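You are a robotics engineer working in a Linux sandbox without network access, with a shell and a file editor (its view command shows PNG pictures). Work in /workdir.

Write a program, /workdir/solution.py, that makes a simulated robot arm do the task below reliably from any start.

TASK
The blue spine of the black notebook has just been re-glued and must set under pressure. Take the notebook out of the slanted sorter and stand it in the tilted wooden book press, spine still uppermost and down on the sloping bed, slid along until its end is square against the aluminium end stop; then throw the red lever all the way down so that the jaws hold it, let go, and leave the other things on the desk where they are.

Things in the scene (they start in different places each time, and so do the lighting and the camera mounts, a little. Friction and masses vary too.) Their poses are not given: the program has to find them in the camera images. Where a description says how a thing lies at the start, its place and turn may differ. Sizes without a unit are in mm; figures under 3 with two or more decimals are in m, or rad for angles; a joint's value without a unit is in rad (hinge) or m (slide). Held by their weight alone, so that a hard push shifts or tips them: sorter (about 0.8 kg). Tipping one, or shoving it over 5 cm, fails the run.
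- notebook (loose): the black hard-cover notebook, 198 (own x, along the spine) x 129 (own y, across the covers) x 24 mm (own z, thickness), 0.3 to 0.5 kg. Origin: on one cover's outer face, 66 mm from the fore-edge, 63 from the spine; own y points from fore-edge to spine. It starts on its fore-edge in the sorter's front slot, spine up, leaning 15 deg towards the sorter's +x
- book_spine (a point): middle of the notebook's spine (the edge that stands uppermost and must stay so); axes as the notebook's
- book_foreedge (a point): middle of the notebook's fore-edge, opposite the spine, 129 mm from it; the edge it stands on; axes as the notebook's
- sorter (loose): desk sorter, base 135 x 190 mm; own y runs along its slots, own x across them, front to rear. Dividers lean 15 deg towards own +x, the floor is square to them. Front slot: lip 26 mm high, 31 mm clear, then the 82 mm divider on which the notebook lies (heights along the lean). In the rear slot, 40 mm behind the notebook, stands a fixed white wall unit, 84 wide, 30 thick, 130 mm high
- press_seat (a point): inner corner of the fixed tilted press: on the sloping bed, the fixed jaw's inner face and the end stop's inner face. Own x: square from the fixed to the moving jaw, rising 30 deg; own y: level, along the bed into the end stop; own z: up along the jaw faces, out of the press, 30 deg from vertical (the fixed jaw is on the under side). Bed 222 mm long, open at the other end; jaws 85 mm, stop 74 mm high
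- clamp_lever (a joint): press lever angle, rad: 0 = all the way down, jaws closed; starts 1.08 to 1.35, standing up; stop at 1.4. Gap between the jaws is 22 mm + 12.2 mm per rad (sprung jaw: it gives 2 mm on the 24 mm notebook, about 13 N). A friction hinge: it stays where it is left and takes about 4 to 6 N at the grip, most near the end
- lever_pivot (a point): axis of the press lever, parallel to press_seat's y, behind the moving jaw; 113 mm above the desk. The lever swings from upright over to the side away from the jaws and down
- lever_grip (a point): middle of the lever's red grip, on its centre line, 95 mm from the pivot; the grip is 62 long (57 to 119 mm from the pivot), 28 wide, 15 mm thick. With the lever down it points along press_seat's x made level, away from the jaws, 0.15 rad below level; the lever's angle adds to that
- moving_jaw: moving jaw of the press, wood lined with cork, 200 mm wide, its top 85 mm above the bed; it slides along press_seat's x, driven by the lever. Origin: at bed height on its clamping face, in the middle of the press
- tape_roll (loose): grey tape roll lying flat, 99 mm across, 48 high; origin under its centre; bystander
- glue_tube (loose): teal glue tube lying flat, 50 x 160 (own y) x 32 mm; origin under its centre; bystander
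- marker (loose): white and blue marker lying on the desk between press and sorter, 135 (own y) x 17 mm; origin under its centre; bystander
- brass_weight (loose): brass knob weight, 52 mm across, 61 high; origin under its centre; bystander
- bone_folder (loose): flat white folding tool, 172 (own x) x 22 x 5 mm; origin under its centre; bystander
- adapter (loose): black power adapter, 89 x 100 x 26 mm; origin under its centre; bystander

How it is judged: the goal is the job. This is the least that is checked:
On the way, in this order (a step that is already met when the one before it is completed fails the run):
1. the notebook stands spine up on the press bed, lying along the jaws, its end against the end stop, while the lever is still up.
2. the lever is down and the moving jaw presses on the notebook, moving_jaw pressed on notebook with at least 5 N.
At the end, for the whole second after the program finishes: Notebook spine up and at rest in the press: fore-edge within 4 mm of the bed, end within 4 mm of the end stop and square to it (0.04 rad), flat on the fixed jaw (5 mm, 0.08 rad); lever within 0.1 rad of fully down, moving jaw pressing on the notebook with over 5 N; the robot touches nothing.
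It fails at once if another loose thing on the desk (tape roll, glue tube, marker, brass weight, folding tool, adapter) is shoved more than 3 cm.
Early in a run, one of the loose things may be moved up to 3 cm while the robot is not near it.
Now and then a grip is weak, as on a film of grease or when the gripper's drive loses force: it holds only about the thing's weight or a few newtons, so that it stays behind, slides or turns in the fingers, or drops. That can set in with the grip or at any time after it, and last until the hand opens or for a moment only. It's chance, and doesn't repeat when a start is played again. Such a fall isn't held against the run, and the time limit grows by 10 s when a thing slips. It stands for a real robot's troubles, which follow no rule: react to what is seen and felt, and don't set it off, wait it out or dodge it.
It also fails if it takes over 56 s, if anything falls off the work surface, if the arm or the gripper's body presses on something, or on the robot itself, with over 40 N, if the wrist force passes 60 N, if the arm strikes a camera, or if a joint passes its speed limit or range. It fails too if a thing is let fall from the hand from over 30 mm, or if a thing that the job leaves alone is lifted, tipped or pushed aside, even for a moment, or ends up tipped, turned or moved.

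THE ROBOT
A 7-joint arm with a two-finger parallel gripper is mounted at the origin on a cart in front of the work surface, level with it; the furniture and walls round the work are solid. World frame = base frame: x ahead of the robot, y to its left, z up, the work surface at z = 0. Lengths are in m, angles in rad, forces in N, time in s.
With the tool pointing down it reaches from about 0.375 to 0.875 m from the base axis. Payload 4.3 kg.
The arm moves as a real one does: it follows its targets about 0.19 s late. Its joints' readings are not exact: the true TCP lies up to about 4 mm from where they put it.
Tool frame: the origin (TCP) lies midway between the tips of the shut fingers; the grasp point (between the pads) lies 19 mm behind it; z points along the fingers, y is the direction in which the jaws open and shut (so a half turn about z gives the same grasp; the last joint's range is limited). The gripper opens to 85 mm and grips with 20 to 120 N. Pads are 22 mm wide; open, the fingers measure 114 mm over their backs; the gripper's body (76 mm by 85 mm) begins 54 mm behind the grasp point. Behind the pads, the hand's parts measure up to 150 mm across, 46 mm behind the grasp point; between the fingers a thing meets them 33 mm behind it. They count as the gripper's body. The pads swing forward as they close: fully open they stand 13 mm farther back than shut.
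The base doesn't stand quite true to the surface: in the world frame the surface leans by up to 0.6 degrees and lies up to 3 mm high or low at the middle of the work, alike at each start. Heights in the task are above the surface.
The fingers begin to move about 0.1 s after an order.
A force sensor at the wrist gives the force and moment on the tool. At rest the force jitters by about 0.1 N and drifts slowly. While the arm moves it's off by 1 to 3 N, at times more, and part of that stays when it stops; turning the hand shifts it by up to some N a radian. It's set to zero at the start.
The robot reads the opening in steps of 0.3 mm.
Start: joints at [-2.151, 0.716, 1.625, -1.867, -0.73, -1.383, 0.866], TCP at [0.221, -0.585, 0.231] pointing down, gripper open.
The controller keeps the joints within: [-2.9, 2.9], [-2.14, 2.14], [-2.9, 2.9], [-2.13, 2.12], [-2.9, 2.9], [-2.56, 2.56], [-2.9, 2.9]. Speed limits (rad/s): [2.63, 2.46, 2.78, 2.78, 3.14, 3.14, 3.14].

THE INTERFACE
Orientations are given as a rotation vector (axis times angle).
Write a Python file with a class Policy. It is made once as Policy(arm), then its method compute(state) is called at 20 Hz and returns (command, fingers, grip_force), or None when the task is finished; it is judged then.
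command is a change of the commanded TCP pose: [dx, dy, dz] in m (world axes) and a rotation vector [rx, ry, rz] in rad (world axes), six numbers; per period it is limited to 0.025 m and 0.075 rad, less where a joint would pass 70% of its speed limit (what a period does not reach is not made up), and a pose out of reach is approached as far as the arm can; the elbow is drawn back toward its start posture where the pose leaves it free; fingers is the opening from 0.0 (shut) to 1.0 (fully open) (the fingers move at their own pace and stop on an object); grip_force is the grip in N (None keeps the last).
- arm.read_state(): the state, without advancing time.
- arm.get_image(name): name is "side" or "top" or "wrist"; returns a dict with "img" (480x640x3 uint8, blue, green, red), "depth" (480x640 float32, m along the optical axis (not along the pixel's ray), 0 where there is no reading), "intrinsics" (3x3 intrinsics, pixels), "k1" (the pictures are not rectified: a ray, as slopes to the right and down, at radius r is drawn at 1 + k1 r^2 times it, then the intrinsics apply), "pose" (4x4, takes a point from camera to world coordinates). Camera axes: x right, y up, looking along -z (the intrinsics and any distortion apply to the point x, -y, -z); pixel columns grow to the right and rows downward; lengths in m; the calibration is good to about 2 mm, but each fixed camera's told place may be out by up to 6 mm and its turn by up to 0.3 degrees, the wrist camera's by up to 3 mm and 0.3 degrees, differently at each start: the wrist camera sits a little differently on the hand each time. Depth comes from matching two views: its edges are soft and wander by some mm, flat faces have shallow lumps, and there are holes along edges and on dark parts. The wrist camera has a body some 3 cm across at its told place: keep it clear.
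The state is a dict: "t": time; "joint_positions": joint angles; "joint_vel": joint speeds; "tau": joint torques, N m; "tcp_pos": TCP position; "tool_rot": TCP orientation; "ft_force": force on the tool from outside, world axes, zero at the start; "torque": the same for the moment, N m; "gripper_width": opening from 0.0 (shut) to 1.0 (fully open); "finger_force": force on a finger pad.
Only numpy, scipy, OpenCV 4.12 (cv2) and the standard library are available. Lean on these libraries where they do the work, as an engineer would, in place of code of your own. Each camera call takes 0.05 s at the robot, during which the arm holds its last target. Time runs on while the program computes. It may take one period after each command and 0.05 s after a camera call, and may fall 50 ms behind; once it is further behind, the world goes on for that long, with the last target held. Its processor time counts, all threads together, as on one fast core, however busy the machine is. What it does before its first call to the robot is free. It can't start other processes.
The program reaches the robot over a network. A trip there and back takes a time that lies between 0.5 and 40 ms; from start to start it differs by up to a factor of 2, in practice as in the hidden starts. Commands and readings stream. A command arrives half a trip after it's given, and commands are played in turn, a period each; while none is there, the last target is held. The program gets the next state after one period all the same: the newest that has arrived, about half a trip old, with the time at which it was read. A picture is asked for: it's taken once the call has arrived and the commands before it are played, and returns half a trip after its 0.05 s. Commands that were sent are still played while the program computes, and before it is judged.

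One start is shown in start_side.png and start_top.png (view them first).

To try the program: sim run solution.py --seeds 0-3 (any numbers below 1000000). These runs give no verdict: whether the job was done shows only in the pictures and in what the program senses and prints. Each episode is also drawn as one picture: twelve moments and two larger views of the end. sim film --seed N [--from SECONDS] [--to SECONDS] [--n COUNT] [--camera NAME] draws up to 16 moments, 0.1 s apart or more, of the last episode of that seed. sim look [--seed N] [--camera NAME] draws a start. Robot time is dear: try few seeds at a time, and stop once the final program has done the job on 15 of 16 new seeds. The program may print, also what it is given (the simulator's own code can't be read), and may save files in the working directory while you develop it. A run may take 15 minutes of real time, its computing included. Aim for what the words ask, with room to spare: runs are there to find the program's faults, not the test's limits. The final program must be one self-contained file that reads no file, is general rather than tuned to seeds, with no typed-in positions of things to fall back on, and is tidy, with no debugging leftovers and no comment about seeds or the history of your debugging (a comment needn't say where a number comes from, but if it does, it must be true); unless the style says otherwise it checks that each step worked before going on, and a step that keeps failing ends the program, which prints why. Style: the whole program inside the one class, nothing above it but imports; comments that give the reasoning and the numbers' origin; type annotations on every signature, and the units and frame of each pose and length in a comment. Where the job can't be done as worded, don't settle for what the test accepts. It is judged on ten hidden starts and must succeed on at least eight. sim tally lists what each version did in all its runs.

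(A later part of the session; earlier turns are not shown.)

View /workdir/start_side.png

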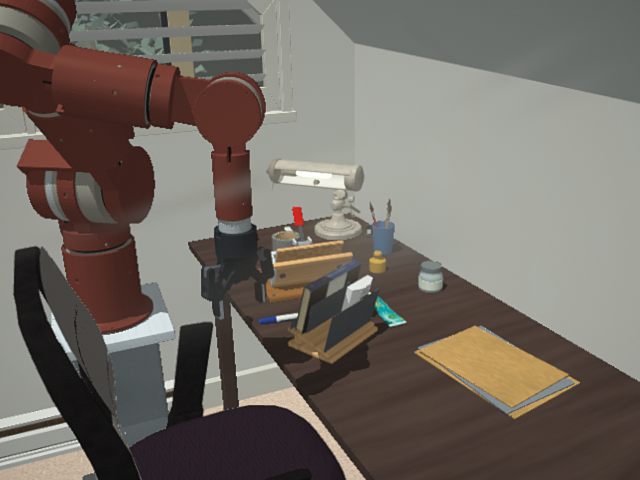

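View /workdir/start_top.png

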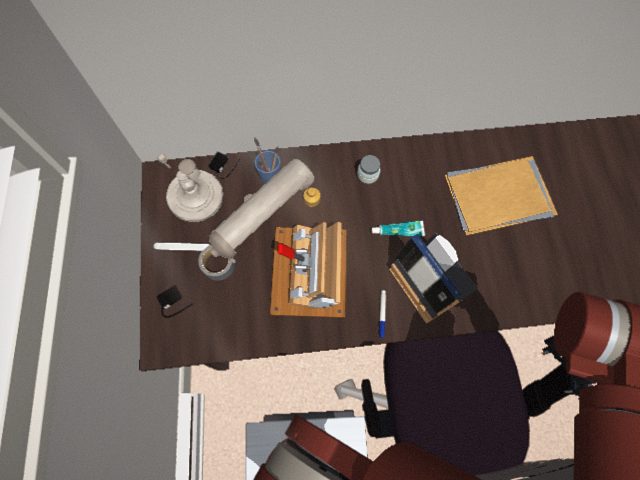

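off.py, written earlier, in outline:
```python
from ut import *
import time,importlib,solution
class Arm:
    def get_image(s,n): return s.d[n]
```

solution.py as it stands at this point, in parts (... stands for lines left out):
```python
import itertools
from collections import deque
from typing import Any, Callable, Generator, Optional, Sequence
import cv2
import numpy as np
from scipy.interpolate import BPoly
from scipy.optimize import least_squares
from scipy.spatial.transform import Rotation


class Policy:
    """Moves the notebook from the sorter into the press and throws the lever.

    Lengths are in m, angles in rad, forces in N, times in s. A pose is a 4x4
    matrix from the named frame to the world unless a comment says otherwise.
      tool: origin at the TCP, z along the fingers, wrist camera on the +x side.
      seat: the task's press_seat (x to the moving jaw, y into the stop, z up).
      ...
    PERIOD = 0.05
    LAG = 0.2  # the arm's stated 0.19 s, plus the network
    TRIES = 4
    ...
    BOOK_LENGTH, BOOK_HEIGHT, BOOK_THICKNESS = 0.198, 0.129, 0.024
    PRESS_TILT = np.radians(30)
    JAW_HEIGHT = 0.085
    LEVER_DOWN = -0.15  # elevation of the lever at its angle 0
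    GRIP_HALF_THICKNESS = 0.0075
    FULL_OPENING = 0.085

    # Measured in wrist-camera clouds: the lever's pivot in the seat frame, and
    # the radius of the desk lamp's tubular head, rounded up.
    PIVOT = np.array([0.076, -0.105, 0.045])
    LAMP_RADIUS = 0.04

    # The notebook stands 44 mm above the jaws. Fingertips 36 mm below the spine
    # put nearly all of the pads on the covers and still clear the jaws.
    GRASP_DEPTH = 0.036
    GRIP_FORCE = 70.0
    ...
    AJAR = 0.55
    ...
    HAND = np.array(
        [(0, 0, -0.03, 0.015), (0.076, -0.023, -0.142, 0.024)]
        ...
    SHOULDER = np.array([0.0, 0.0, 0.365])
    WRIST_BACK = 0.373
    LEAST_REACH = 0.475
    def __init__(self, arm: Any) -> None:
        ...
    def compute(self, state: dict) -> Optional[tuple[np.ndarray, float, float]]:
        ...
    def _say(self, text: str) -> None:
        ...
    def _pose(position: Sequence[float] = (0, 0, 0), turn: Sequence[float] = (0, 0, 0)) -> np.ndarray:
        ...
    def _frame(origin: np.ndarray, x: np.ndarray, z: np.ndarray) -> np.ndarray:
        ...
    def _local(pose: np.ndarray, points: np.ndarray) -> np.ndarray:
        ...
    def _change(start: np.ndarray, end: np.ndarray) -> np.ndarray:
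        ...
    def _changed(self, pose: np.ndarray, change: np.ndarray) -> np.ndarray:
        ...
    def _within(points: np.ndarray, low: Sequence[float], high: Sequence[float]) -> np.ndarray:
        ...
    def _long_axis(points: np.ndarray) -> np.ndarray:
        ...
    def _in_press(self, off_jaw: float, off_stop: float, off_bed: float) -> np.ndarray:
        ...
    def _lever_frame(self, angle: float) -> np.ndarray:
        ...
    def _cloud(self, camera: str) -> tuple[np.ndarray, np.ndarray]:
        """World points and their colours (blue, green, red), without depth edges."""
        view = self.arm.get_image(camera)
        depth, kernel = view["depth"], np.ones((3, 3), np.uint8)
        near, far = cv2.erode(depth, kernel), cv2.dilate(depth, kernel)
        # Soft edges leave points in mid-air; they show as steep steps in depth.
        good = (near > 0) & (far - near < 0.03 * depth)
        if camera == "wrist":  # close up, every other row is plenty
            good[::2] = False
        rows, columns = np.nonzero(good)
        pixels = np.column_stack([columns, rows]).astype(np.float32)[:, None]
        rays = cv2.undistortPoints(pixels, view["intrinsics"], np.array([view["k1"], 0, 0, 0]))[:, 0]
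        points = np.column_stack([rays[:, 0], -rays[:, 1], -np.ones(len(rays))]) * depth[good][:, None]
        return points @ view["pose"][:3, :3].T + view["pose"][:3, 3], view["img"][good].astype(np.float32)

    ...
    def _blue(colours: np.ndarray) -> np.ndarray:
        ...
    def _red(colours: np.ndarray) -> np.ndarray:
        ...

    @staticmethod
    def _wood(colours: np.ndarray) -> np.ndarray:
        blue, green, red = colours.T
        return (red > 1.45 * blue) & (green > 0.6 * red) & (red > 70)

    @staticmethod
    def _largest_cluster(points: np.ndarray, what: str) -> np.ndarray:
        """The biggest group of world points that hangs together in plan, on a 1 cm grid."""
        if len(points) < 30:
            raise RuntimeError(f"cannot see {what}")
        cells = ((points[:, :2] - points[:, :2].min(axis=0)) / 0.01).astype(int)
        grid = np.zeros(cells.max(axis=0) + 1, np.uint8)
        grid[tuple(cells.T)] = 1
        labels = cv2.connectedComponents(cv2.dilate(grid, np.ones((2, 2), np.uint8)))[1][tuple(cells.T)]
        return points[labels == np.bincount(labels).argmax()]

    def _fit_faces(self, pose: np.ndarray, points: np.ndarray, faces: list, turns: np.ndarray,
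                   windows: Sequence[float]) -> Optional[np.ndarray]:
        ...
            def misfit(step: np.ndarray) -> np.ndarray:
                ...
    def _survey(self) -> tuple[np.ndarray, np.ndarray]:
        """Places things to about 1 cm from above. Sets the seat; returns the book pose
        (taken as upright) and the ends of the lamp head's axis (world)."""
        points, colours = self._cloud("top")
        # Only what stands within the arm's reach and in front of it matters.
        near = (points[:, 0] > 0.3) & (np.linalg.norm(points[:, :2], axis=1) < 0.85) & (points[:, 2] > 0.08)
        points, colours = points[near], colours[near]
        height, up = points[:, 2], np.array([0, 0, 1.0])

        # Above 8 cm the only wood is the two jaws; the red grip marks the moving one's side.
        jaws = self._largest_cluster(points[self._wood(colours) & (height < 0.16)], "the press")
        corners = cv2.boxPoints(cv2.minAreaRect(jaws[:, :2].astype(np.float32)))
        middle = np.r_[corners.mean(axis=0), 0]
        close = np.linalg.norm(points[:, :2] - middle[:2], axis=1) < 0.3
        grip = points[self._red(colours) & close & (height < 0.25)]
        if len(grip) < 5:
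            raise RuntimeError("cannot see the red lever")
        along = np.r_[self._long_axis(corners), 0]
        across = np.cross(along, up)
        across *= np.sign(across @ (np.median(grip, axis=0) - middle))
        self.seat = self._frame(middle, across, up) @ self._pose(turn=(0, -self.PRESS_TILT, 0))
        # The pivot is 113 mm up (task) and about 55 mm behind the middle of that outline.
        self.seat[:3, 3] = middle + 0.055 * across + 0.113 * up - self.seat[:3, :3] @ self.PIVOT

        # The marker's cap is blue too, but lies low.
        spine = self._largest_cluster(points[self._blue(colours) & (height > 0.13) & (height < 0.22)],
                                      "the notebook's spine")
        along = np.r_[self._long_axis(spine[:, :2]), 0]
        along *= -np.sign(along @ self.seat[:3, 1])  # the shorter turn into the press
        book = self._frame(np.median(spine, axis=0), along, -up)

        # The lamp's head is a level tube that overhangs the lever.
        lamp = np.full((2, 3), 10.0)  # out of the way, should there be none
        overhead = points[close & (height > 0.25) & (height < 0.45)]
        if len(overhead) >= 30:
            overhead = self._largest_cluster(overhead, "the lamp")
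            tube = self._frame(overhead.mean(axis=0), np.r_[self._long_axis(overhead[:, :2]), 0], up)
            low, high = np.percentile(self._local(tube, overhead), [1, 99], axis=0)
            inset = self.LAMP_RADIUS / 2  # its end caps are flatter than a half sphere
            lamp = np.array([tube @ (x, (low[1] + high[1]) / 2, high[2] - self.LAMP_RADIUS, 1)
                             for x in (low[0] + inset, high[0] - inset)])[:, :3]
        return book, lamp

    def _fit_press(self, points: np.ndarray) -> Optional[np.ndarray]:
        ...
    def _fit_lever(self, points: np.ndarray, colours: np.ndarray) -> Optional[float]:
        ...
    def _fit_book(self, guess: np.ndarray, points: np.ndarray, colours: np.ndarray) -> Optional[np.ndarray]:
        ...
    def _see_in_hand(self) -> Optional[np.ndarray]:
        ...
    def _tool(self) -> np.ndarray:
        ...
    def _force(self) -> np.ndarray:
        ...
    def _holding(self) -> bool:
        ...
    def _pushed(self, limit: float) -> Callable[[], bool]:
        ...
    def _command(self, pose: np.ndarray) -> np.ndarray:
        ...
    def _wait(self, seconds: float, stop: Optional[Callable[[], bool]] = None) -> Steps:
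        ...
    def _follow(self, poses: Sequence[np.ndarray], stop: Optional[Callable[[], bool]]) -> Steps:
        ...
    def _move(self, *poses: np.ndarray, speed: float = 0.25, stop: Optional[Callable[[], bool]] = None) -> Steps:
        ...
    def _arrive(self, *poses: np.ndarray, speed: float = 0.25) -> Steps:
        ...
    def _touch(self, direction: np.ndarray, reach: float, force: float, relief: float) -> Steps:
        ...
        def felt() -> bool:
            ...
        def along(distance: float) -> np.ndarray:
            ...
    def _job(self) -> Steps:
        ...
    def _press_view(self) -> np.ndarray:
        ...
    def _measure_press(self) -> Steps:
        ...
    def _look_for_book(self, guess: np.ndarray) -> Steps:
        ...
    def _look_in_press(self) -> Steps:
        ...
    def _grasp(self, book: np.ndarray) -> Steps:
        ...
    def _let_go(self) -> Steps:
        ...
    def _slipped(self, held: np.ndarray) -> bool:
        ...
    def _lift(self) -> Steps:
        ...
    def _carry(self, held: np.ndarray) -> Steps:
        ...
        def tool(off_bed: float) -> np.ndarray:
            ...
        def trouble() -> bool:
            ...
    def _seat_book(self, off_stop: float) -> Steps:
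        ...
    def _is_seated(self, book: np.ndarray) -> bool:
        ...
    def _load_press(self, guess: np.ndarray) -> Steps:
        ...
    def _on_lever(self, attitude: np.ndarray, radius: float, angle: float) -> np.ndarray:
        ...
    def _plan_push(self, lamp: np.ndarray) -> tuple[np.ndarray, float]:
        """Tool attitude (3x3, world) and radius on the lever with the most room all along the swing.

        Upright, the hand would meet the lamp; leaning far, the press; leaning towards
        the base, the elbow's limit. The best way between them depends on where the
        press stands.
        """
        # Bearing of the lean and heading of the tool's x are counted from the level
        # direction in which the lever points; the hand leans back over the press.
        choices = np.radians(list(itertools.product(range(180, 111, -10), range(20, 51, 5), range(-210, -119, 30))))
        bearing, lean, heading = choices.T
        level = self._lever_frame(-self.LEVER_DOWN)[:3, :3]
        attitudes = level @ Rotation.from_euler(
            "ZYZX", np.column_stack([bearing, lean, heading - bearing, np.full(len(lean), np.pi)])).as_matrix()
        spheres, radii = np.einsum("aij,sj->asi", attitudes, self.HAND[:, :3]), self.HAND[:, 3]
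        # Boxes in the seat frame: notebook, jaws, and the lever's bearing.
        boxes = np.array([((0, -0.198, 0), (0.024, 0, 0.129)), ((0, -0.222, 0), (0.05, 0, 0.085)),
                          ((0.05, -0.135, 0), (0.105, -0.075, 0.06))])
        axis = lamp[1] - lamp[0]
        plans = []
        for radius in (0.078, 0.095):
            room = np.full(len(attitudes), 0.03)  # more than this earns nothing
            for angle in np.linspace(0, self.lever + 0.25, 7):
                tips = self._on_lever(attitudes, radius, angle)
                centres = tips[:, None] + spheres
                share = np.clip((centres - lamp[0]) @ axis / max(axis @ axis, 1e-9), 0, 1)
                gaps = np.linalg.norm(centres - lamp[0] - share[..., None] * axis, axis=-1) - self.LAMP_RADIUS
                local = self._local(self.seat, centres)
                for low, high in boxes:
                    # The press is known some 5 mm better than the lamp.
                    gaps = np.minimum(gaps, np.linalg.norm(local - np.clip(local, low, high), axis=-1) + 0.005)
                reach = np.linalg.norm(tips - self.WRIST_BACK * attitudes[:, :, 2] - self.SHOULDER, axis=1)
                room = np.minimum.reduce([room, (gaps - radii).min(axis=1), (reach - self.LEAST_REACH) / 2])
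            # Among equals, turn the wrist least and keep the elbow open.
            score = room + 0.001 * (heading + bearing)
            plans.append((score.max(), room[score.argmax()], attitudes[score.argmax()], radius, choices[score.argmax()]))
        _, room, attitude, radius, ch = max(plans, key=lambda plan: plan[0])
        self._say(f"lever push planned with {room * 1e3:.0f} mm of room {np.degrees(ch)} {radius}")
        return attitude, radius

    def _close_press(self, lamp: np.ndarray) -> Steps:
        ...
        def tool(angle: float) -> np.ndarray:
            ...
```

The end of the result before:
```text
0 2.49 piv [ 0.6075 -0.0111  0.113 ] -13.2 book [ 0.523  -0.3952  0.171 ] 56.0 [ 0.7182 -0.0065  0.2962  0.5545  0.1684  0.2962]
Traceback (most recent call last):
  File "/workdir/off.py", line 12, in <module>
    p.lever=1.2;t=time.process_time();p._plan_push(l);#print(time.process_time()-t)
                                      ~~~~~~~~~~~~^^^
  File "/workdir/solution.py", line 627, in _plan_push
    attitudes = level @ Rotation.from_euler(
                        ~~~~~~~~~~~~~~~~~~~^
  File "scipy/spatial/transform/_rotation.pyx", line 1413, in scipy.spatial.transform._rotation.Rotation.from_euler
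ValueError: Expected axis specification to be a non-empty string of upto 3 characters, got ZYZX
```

```bash
cd /workdir; python3 - <<'E'
s=open('solution.py').read()
s=s.replace('''        attitudes = level @ Rotation.from_euler(
            "ZYZX", np.column_stack([bearing, lean, heading - bearing, np.full(len(lean), np.pi)])).as_matrix()
''','''        leaning = Rotation.from_euler("ZYZ", np.column_stack([bearing, lean, heading - bearing])).as_matrix()
        attitudes = level @ leaning @ np.diag([1.0, -1.0, -1.0])
''')
open('solution.py','w').write(s)
E
wc -l solution.py; env | grep -i thread; python3 off.py
```

```text
688 solution.py
0 0.65 piv [ 0.6075 -0.0111  0.113 ] -13.2 book [ 0.523  -0.3952  0.171 ] 56.0 [ 0.7182 -0.0065  0.2962  0.5545  0.1684  0.2962]
  0.0 s  lever push planned with 19 mm of room [ 160.   35. -180.] 0.078
1 1.59 piv [0.5791 0.0365 0.113 ] 13.3 book [ 0.4927 -0.383   0.1643] 37.0 [ 0.7123 -0.0038  0.2901  0.5506  0.1715  0.2901]
  0.0 s  lever push planned with 18 mm of room [ 150.   35. -210.] 0.078
2 0.58 piv [0.563  0.0087 0.113 ] -4.1 book [ 0.5234 -0.3827  0.1653] 33.0 [ 0.7219 -0.0084  0.2914  0.5607  0.169   0.2914]
  0.0 s  lever push planned with 23 mm of room [ 170.   30. -180.] 0.078
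3 1.36 piv [ 0.5595 -0.0972  0.113 ] 5.1 book [ 0.517  -0.4304  0.1728] 33.0 [ 0.716  -0.0102  0.2953  0.575   0.1421  0.2953]
  0.0 s  lever push planned with 30 mm of room [ 180.   20. -150.] 0.095
4 0.89 piv [ 0.5454 -0.0293  0.113 ] -11.8 book [ 0.4895 -0.4163  0.1638] 28.0 [ 0.7105 -0.0107  0.2856  0.5494  0.1696  0.2856]
  0.0 s  lever push planned with 30 mm of room [ 180.   20. -180.] 0.078
5 1.03 piv [ 0.6174 -0.0518  0.113 ] -7.3 book [ 0.4725 -0.3994  0.1684] 44.0 [ 0.7125 -0.0098  0.2932  0.5559  0.166   0.2932]
  0.0 s  lever push planned with 23 mm of room [ 160.   35. -180.] 0.078
6 1.97 piv [ 0.5174 -0.0583  0.113 ] 5.4 book [ 0.5751 -0.3517  0.1732] 29.0 [ 0.7142 -0.0091  0.2974  0.5527  0.1669  0.2974]
  0.0 s  lever push planned with 30 mm of room [ 180.   20. -150.] 0.095
7 1.12 piv [0.5664 0.0551 0.113 ] -7.9 book [ 0.5316 -0.435   0.1731] 57.0 [ 0.718  -0.0076  0.2973  0.5534  0.1674  0.2973]
  0.0 s  lever push planned with 8 mm of room [ 170.   40. -180.] 0.078
8 0.79 piv [ 0.5651 -0.0252  0.113 ] 8.1 book [ 0.4884 -0.4372  0.1705] 34.0 [ 0.7141 -0.0105  0.2954  0.5557  0.1628  0.2954]
  0.0 s  lever push planned with 30 mm of room [ 160.   25. -180.] 0.078
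9 1.01 piv [ 0.5957 -0.0499  0.113 ] -4.6 book [ 0.5218 -0.3775  0.1686] 47.0 [ 0.7233 -0.01    0.2936  0.5608  0.1703  0.2936]
  0.0 s  lever push planned with 30 mm of room [ 170.   25. -180.] 0.078
10 0.61 piv [ 0.5739 -0.0289  0.113 ] -12.8 book [ 0.5106 -0.4202  0.1719] 59.0 [ 0.7136 -0.0069  0.2978  0.5527  0.1673  0.2978]
  0.0 s  lever push planned with 30 mm of room [ 170.   25. -180.] 0.078
11 0.62 piv [ 0.5675 -0.0447  0.113 ] 0.4 book [ 0.5419 -0.4205  0.168 ] 37.0 [ 0.7096 -0.0093  0.291   0.5481  0.1633  0.291 ]
  0.0 s  lever push planned with 30 mm of room [ 180.   25. -180.] 0.078
12 2.19 piv [0.5472 0.0193 0.113 ] -8.0 book [ 0.54   -0.3722  0.1677] 34.0 [ 0.7163 -0.0056  0.2927  0.5517  0.1719  0.2927]
  0.0 s  lever push planned with 23 mm of room [ 180.   30. -180.] 0.078
13 0.91 piv [ 0.5802 -0.0074  0.113 ] 4.0 book [ 0.4996 -0.3702  0.1743] 60.0 [ 0.719  -0.0068  0.3004  0.555   0.1709  0.3004]
  0.0 s  lever push planned with 26 mm of room [ 160.   30. -180.] 0.078
14 0.56 piv [ 0.6013 -0.0078  0.113 ] -8.7 book [ 0.5289 -0.4164  0.1655] 54.0 [ 0.7155 -0.0006  0.2902  0.556   0.1724  0.2902]
  0.0 s  lever push planned with 18 mm of room [ 160.   35. -180.] 0.078
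15 0.73 piv [0.5531 0.0532 0.113 ] -11.0 book [ 0.5727 -0.3938  0.167 ] 47.0 [ 0.716  -0.0041  0.293   0.5515  0.1719  0.293 ]
  0.0 s  lever push planned with 12 mm of room [ 170.   35. -180.] 0.078
16 1.7 piv [ 0.6067 -0.0476  0.113 ] -5.9 book [ 0.5285 -0.4256  0.175 ] 57.0 [ 0.7087 -0.0084  0.2972  0.5498  0.1653  0.2972]
  0.0 s  lever push planned with 25 mm of room [ 160.   30. -180.] 0.078
17 1.0 piv [ 0.5754 -0.0074  0.113 ] 10.6 book [ 0.5088 -0.4336  0.1668] 47.0 [ 0.71   -0.0039  0.2926  0.5478  0.1701  0.2926]
  0.0 s  lever push planned with 23 mm of room [ 160.   35. -180.] 0.078
18 2.03 piv [0.5502 0.0061 0.113 ] -9.1 book [ 0.5164 -0.4654  0.164 ] 30.0 [ 0.7172 -0.0057  0.2924  0.5549  0.1728  0.2924]
  0.0 s  lever push planned with 26 mm of room [ 180.   30. -180.] 0.078
19 0.53 piv [0.5705 0.0002 0.113 ] -7.3 book [ 0.5047 -0.3822  0.1696] 47.0 [ 0.7191 -0.0016  0.2949  0.5559  0.1753  0.2949]
  0.0 s  lever push planned with 26 mm of room [ 170.   30. -180.] 0.078
0.06373357799999724
[[-0.1989 -0.9733  0.1149  0.4868]
 [ 0.8429 -0.2297 -0.4866 -0.0298]
 [ 0.5     0.      0.866   0.036 ]
 [ 0.      0.      0.      1.    ]]
0 None 0.14028448600000232 0.19819146200000048
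1 None 0.12505186100000287 0.1595380800000008
2 (array([ 0.4889, -0.3981,  0.1714]), array([  37.6699,    0.4768, -164.4201])) 0.15147354500000176 0.29679779600000344
3 None
4 None
5 None
6 None
7 None
```

```bash
cd /workdir; cat > v.py <<'E'
from off import *
import cProfile
T=[]
for i in range(20):
    p=mk(pickle.load(open(f'd/st{i}.pk','rb')));P,C=p._cloud('top');k=(P[:,2]>.08)&(P[:,2]<.16);C2=C.copy();C2[p._wood(C)]=(0,255,0)
    T.append(scatter(P[k],C2[k].astype(np.uint8),0,1,(0.4,.78),(-.25,.15),900,0.05,1))
cv2.imwrite('m.png',np.vstack([np.hstack(T[i:i+5]) for i in range(0,20,5)]))
cProfile.run('p._survey()',sort='tottime')
E
python3 v.py | head -16; OPENBLAS_NUM_THREADS=1 python3 off.py | grep piv | cut -c1-10 | tr '\n' ' '
```

View /workdir/m.png

```text
         1310 function calls in 0.112 seconds

   Ordered by: internal time

   ncalls  tottime  percall  cumtime  percall filename:lineno(function)
        1    0.055    0.055    0.084    0.084 solution.py:150(_cloud)
        1    0.021    0.021    0.021    0.021 {undistortPoints}
        1    0.007    0.007    0.112    0.112 solution.py:219(_survey)
       22    0.007    0.000    0.007    0.000 {method 'reduce' of 'numpy.ufunc' objects}
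        8    0.004    0.001    0.010    0.001 _linalg.py:2623(norm)
        5    0.004    0.001    0.004    0.001 _shape_base_impl.py:628(column_stack)
        3    0.003    0.001    0.003    0.001 {connectedComponents}
        1    0.002    0.002    0.002    0.002 {method 'nonzero' of 'numpy.ndarray' objects}
        3    0.001    0.000    0.005    0.002 solution.py:179(_largest_cluster)
       28    0.001    0.000    0.001    0.000 {method 'astype' of 'numpy.ndarray' objects}
        4    0.001    0.000    0.001    0.000 {dilate}
0 0.08 piv 1 0.08 piv 2 0.07 piv 3 0.07 piv 4 0.08 piv 5 0.07 piv 6 0.07 piv 7 0.08 piv 8 0.23 piv 9 0.59 piv 10 0.37 pi 11 0.64 pi 12 0.37 pi 13 0.68 pi 14 0.53 pi 15 0.47 pi 16 0.42 pi 17 0.42 pi 18 0.55 pi 19 0.43 pi
```

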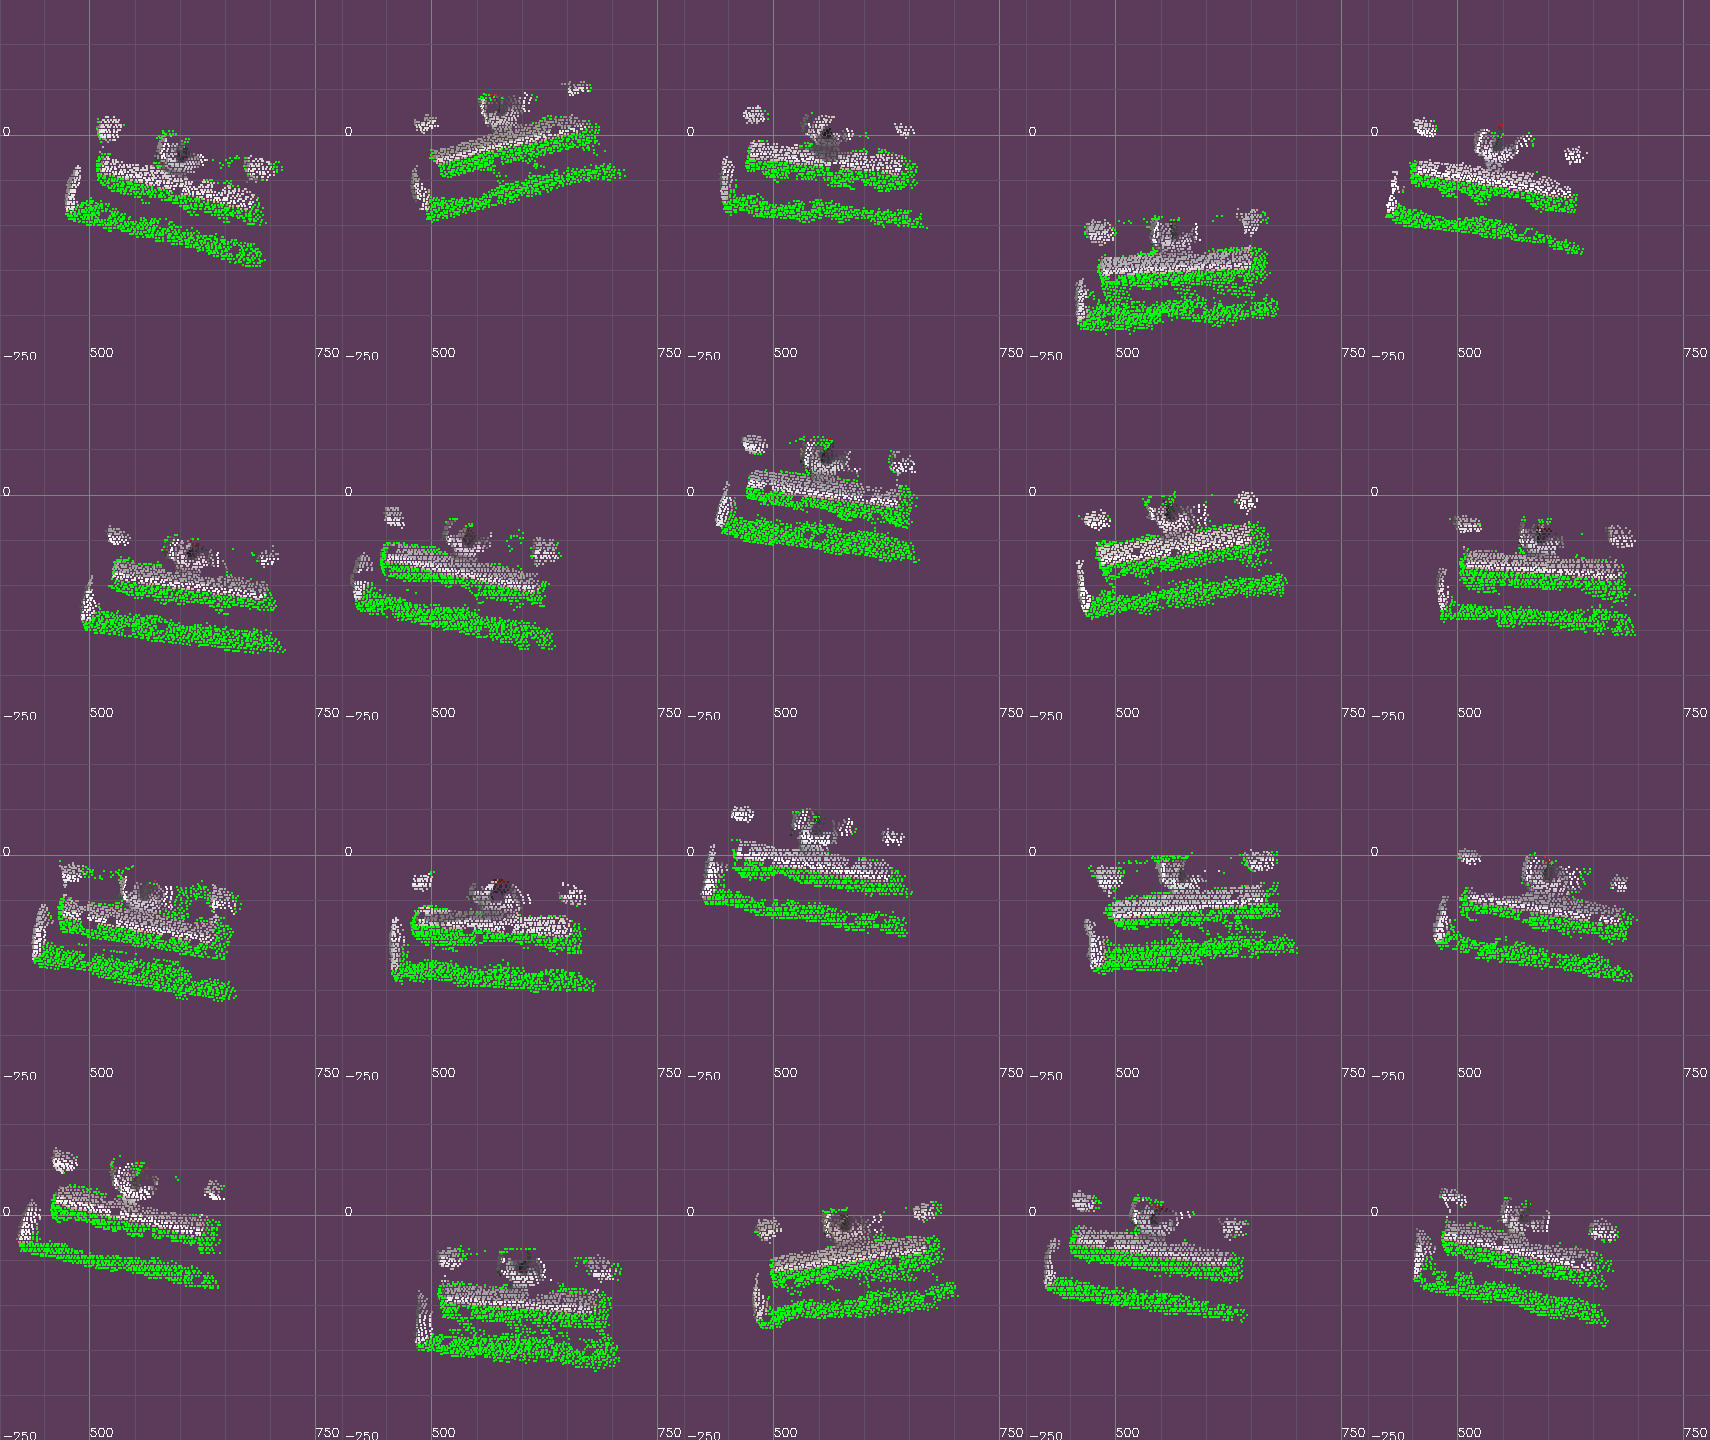

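```bash
cd /workdir; python3 - <<'E'
s=open('solution.py').read()
a=s.index("        corners = cv2.boxPoints");b=s.index("        # The marker's cap")
s=s[:a]+'''        middle = np.median(jaws, axis=0)
        close = np.linalg.norm(points[:, :2] - middle[:2], axis=1) < 0.3
        grip = points[self._red(colours) & close & (height < 0.25)]
        if len(grip) < 5:
            raise RuntimeError("cannot see the red lever")
        # Seen along the jaws, their points pile up into the sharpest two heaps.
        across = max((np.array([np.cos(yaw), np.sin(yaw), 0]) for yaw in np.radians(np.arange(180))),
                     key=lambda axis: np.sum(np.histogram((jaws - middle) @ axis, 60, (-0.15, 0.15))[0] ** 2))
        plan = self._frame(middle * (1, 1, 0), across * np.sign(across @ (np.median(grip, axis=0) - middle)), up)
        low, high = np.percentile(self._local(plan, jaws), [1, 99], axis=0)
        # The pivot is 113 mm up (task), midway along the jaws and, as measured,
        # 97 mm in plan from the fixed jaw's outer edge.
        self.seat = (plan @ self._pose((low[0] + 0.097, (low[1] + high[1]) / 2, 0.113), (0, -self.PRESS_TILT, 0))
                     @ self._pose(-self.PIVOT))

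'''+s[b:]
s=s.replace('''def _largest_cluster(points: np.ndarray, what: str) -> np.ndarray:
        """The biggest group of world points that hangs together in plan, on a 1 cm grid."""''','''def _largest_cluster(points: np.ndarray, what: str) -> np.ndarray:
        """The biggest group of world points in plan, bridging gaps of about 3 cm."""''').replace("np.ones((2, 2), np.uint8)","np.ones((3, 3), np.uint8)")
open('solution.py','w').write(s)
E
OPENBLAS_NUM_THREADS=1 python3 off.py | grep -v planned | cut -c1-150
```

```text
0 0.13 piv [ 0.6055 -0.0264  0.113 ] -14.0 book [ 0.523  -0.3952  0.171 ] 56.0 [ 0.7182 -0.0065  0.2962  0.5545  0.1684  0.2962]
1 0.1 piv [0.5785 0.0235 0.113 ] 14.0 book [ 0.4927 -0.383   0.1643] 37.0 [ 0.7123 -0.0038  0.2901  0.5506  0.1715  0.2901]
2 0.1 piv [0.5606 0.0008 0.113 ] -5.0 book [ 0.5234 -0.3827  0.1653] 33.0 [ 0.7219 -0.0084  0.2914  0.5607  0.169   0.2914]
3 0.1 piv [ 0.5636 -0.1142  0.113 ] 4.0 book [ 0.517  -0.4304  0.1728] 33.0 [ 0.7162 -0.0108  0.2957  0.6053  0.1089  0.2957]
4 0.09 piv [ 0.5429 -0.0182  0.113 ] -9.0 book [ 0.4895 -0.4163  0.1638] 28.0 [ 0.7105 -0.0107  0.2856  0.5494  0.1696  0.2856]
5 0.13 piv [ 0.6113 -0.0686  0.113 ] -7.0 book [ 0.4725 -0.3994  0.1684] 44.0 [ 0.7134 -0.0096  0.2934  0.5742  0.1456  0.2934]
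6 0.1 piv [ 0.5421 -0.056   0.113 ] -12.0 book [ 0.5751 -0.3517  0.1732] 29.0 [ 0.7147 -0.0088  0.2975  0.5564  0.162   0.2975]
7 0.93 piv [0.5609 0.0344 0.113 ] -8.0 book [ 0.5316 -0.435   0.1731] 57.0 [ 0.718  -0.0076  0.2973  0.5534  0.1674  0.2973]
8 0.8 piv [ 0.5659 -0.0268  0.113 ] 8.0 book [ 0.4884 -0.4372  0.1705] 34.0 [ 0.7141 -0.0105  0.2954  0.5557  0.1628  0.2954]
9 0.09 piv [ 0.5948 -0.051   0.113 ] -5.0 book [ 0.5218 -0.3775  0.1686] 47.0 [ 0.7239 -0.0096  0.2936  0.5661  0.1632  0.2936]
10 0.25 piv [ 0.5643 -0.0482  0.113 ] -11.0 book [ 0.5106 -0.4202  0.1719] 59.0 [ 0.7137 -0.0068  0.2978  0.5528  0.167   0.2978]
11 0.55 piv [ 0.5715 -0.0497  0.113 ] -4.0 book [ 0.5419 -0.4205  0.168 ] 37.0 [ 0.7099 -0.009   0.2911  0.5507  0.1597  0.2911]
12 0.54 piv [0.5504 0.0216 0.113 ] -9.0 book [ 0.54   -0.3722  0.1677] 34.0 [ 0.7163 -0.0056  0.2927  0.5517  0.1719  0.2927]
13 0.45 piv [ 0.5789 -0.0247  0.113 ] 6.0 book [ 0.4996 -0.3702  0.1743] 60.0 [ 0.719  -0.0068  0.3004  0.555   0.1709  0.3004]
14 0.6 piv [ 0.5994 -0.0282  0.113 ] -10.0 book [ 0.5289 -0.4164  0.1655] 54.0 [ 0.7155 -0.0006  0.2902  0.556   0.1724  0.2902]
15 1.11 piv [0.5478 0.0329 0.113 ] -11.0 book [ 0.5727 -0.3938  0.167 ] 47.0 [ 0.716  -0.0041  0.293   0.5515  0.1719  0.293 ]
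16 0.49 piv [ 0.6038 -0.0664  0.113 ] -4.0 book [ 0.5285 -0.4256  0.175 ] 57.0 [ 0.7096 -0.0078  0.2972  0.5602  0.1522  0.2972]
17 0.37 piv [ 0.5813 -0.017   0.113 ] 8.0 book [ 0.5088 -0.4336  0.1668] 47.0 [ 0.71   -0.0039  0.2926  0.5478  0.1701  0.2926]
18 0.32 piv [ 0.5462 -0.0095  0.113 ] -9.0 book [ 0.5164 -0.4654  0.164 ] 30.0 [ 0.7172 -0.0057  0.2924  0.5549  0.1728  0.2924]
19 0.6 piv [ 0.5762 -0.0073  0.113 ] -12.0 book [ 0.5047 -0.3822  0.1696] 47.0 [ 0.7191 -0.0016  0.2949  0.5559  0.1753  0.2949]
0.01587686299999902
[[-0.2095 -0.9703  0.121   0.4871]
 [ 0.8403 -0.2419 -0.4851 -0.0439]
 [ 0.5     0.      0.866   0.036 ]
 [ 0.      0.      0.      1.    ]]
0 None 0.026325438000000645 0.04031953800000032
1 None 0.023622595000000857 0.03807676999999998
2 (array([ 0.4889, -0.3981,  0.1714]), array([  37.6699,    0.4768, -164.4201])) 0.024588116000000326 0.07107175900000051
3 None
4 None
5 [ 0.4893 -0.0549  0.0345] 12.4 1.161767328983398 0.02468102199999933 0.11678953499999878
   y -0.10367763608226954 ang 1.1642575801487898 0.05805267858106922 piv [0.0781 0.0456]
6 None
7 None
```

```bash
cd /workdir; sed -i 's/middle\[:2\], axis=1) < 0.3$/middle[:2], axis=1) < 0.4/; s/PIVOT = np.array(\[0.076, -0.105, 0.045\])/PIVOT = np.array([0.077, -0.104, 0.045])/' solution.py
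cat > mkdev.py <<'E'
s=open('solution.py').read()
s=s.replace('class Policy:','class Base:')+'''

import pickle,os,sys
class Rec:
    def __init__(s,a,p): s.a=a;s.p=p;s.ims=[]
    def get_image(s,n):
        im=s.a.get_image(n);s.ims.append((n,im,s.p.states[-1],s.p.seat.copy()));return im
class Policy(Base):
    def __init__(s,arm):
        super().__init__(Rec(arm,s));s.log=[]
    def compute(s,st):
        r=super().compute(st)
        g=s.job;names=[]
        while g is not None and hasattr(g,'gi_code'): names.append(g.gi_code.co_name);g=g.gi_yieldfrom
        s.log.append((st,s.target.copy(),s.fingers,names))
        if r is None or (st['t']>54.5 and not hasattr(s,'dumped')):
            s.dumped=1
            n='%08d'%(int(abs(s.arm.ims[0][1]['pose'][0,3])*1e9)%10**8)
            pickle.dump((s.log,s.arm.ims,s.seat),open(f'/workdir/d/r_{n}.pk','wb'));print('ID',n)
        return r
    def _see_in_hand(s):
        h=super()._see_in_hand()
        if h is not None: print('   held',(h[:3,3]*1e3).round(1),h[2,0].round(3))
        return h
'''
open('dev.py','w').write(s)
E
cat > go.sh <<'E'
#!/bin/bash
cd /workdir; python3 mkdev.py; sim run dev.py --seeds $1 > last.txt; grep -v '^    ID' last.txt
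python3 - <<'P'
import re,os
t=open('last.txt').read()
for blk in re.split(r'(?m)^(?=seed \d+:)',t):
    m=re.match(r'seed (\d+):',blk);n=re.search(r'ID (\d+)',blk)
    if m and n: os.replace(f'd/r_{n[1]}.pk',f'd/run{m[1]}.pk')
P
E
chmod +x go.sh; ./go.sh 3
```

```text
seed 3: ran (53.93 s, 1.05 s of it while the program computed)
  peaks (forces smoothed over 0.04 s; joint_speed as a share of its limit): {'wrist_N': 48.74, 'joint_speed': 0.43}
  printed:
      4.1 s  press seat at [ 0.465 -0.165  0.035], lever at 1.20
       held [  0.   -0.5 -36.3] 0.001
       held [  0.   -0.7 -36.3] 0.001
     16.0 s  felt jaw, bed, stop: True, True, True
     18.0 s  notebook off stop 6.8 mm, jaw -0.7 mm, bed 2.0 mm; pitch -0.004, lean 0.006
       held [  0.1  -0.3 -38. ] 0.006
     24.5 s  felt jaw, bed, stop: True, True, True
     26.6 s  notebook off stop 8.9 mm, jaw -0.5 mm, bed 2.1 mm; pitch -0.004, lean 0.002
       held [  0.1  -0.3 -37.9] 0.005
     33.1 s  felt jaw, bed, stop: True, True, True
     35.2 s  notebook off stop 10.4 mm, jaw -0.9 mm, bed 2.1 mm; pitch -0.003, lean 0.007
       held [  0.1  -0.2 -38. ] 0.005
     41.8 s  felt jaw, bed, stop: True, True, True
     43.9 s  notebook off stop 9.9 mm, jaw -0.8 mm, bed 2.0 mm; pitch -0.003, lean 0.007
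       held [  0.1  -0.4 -38.1] 0.005
     50.3 s  felt jaw, bed, stop: True, True, True
     52.4 s  stopped: could not seat the notebook against the end stop
seed 3 drawn, picture: /workdir/pics/film_23_3.png
1 run
```

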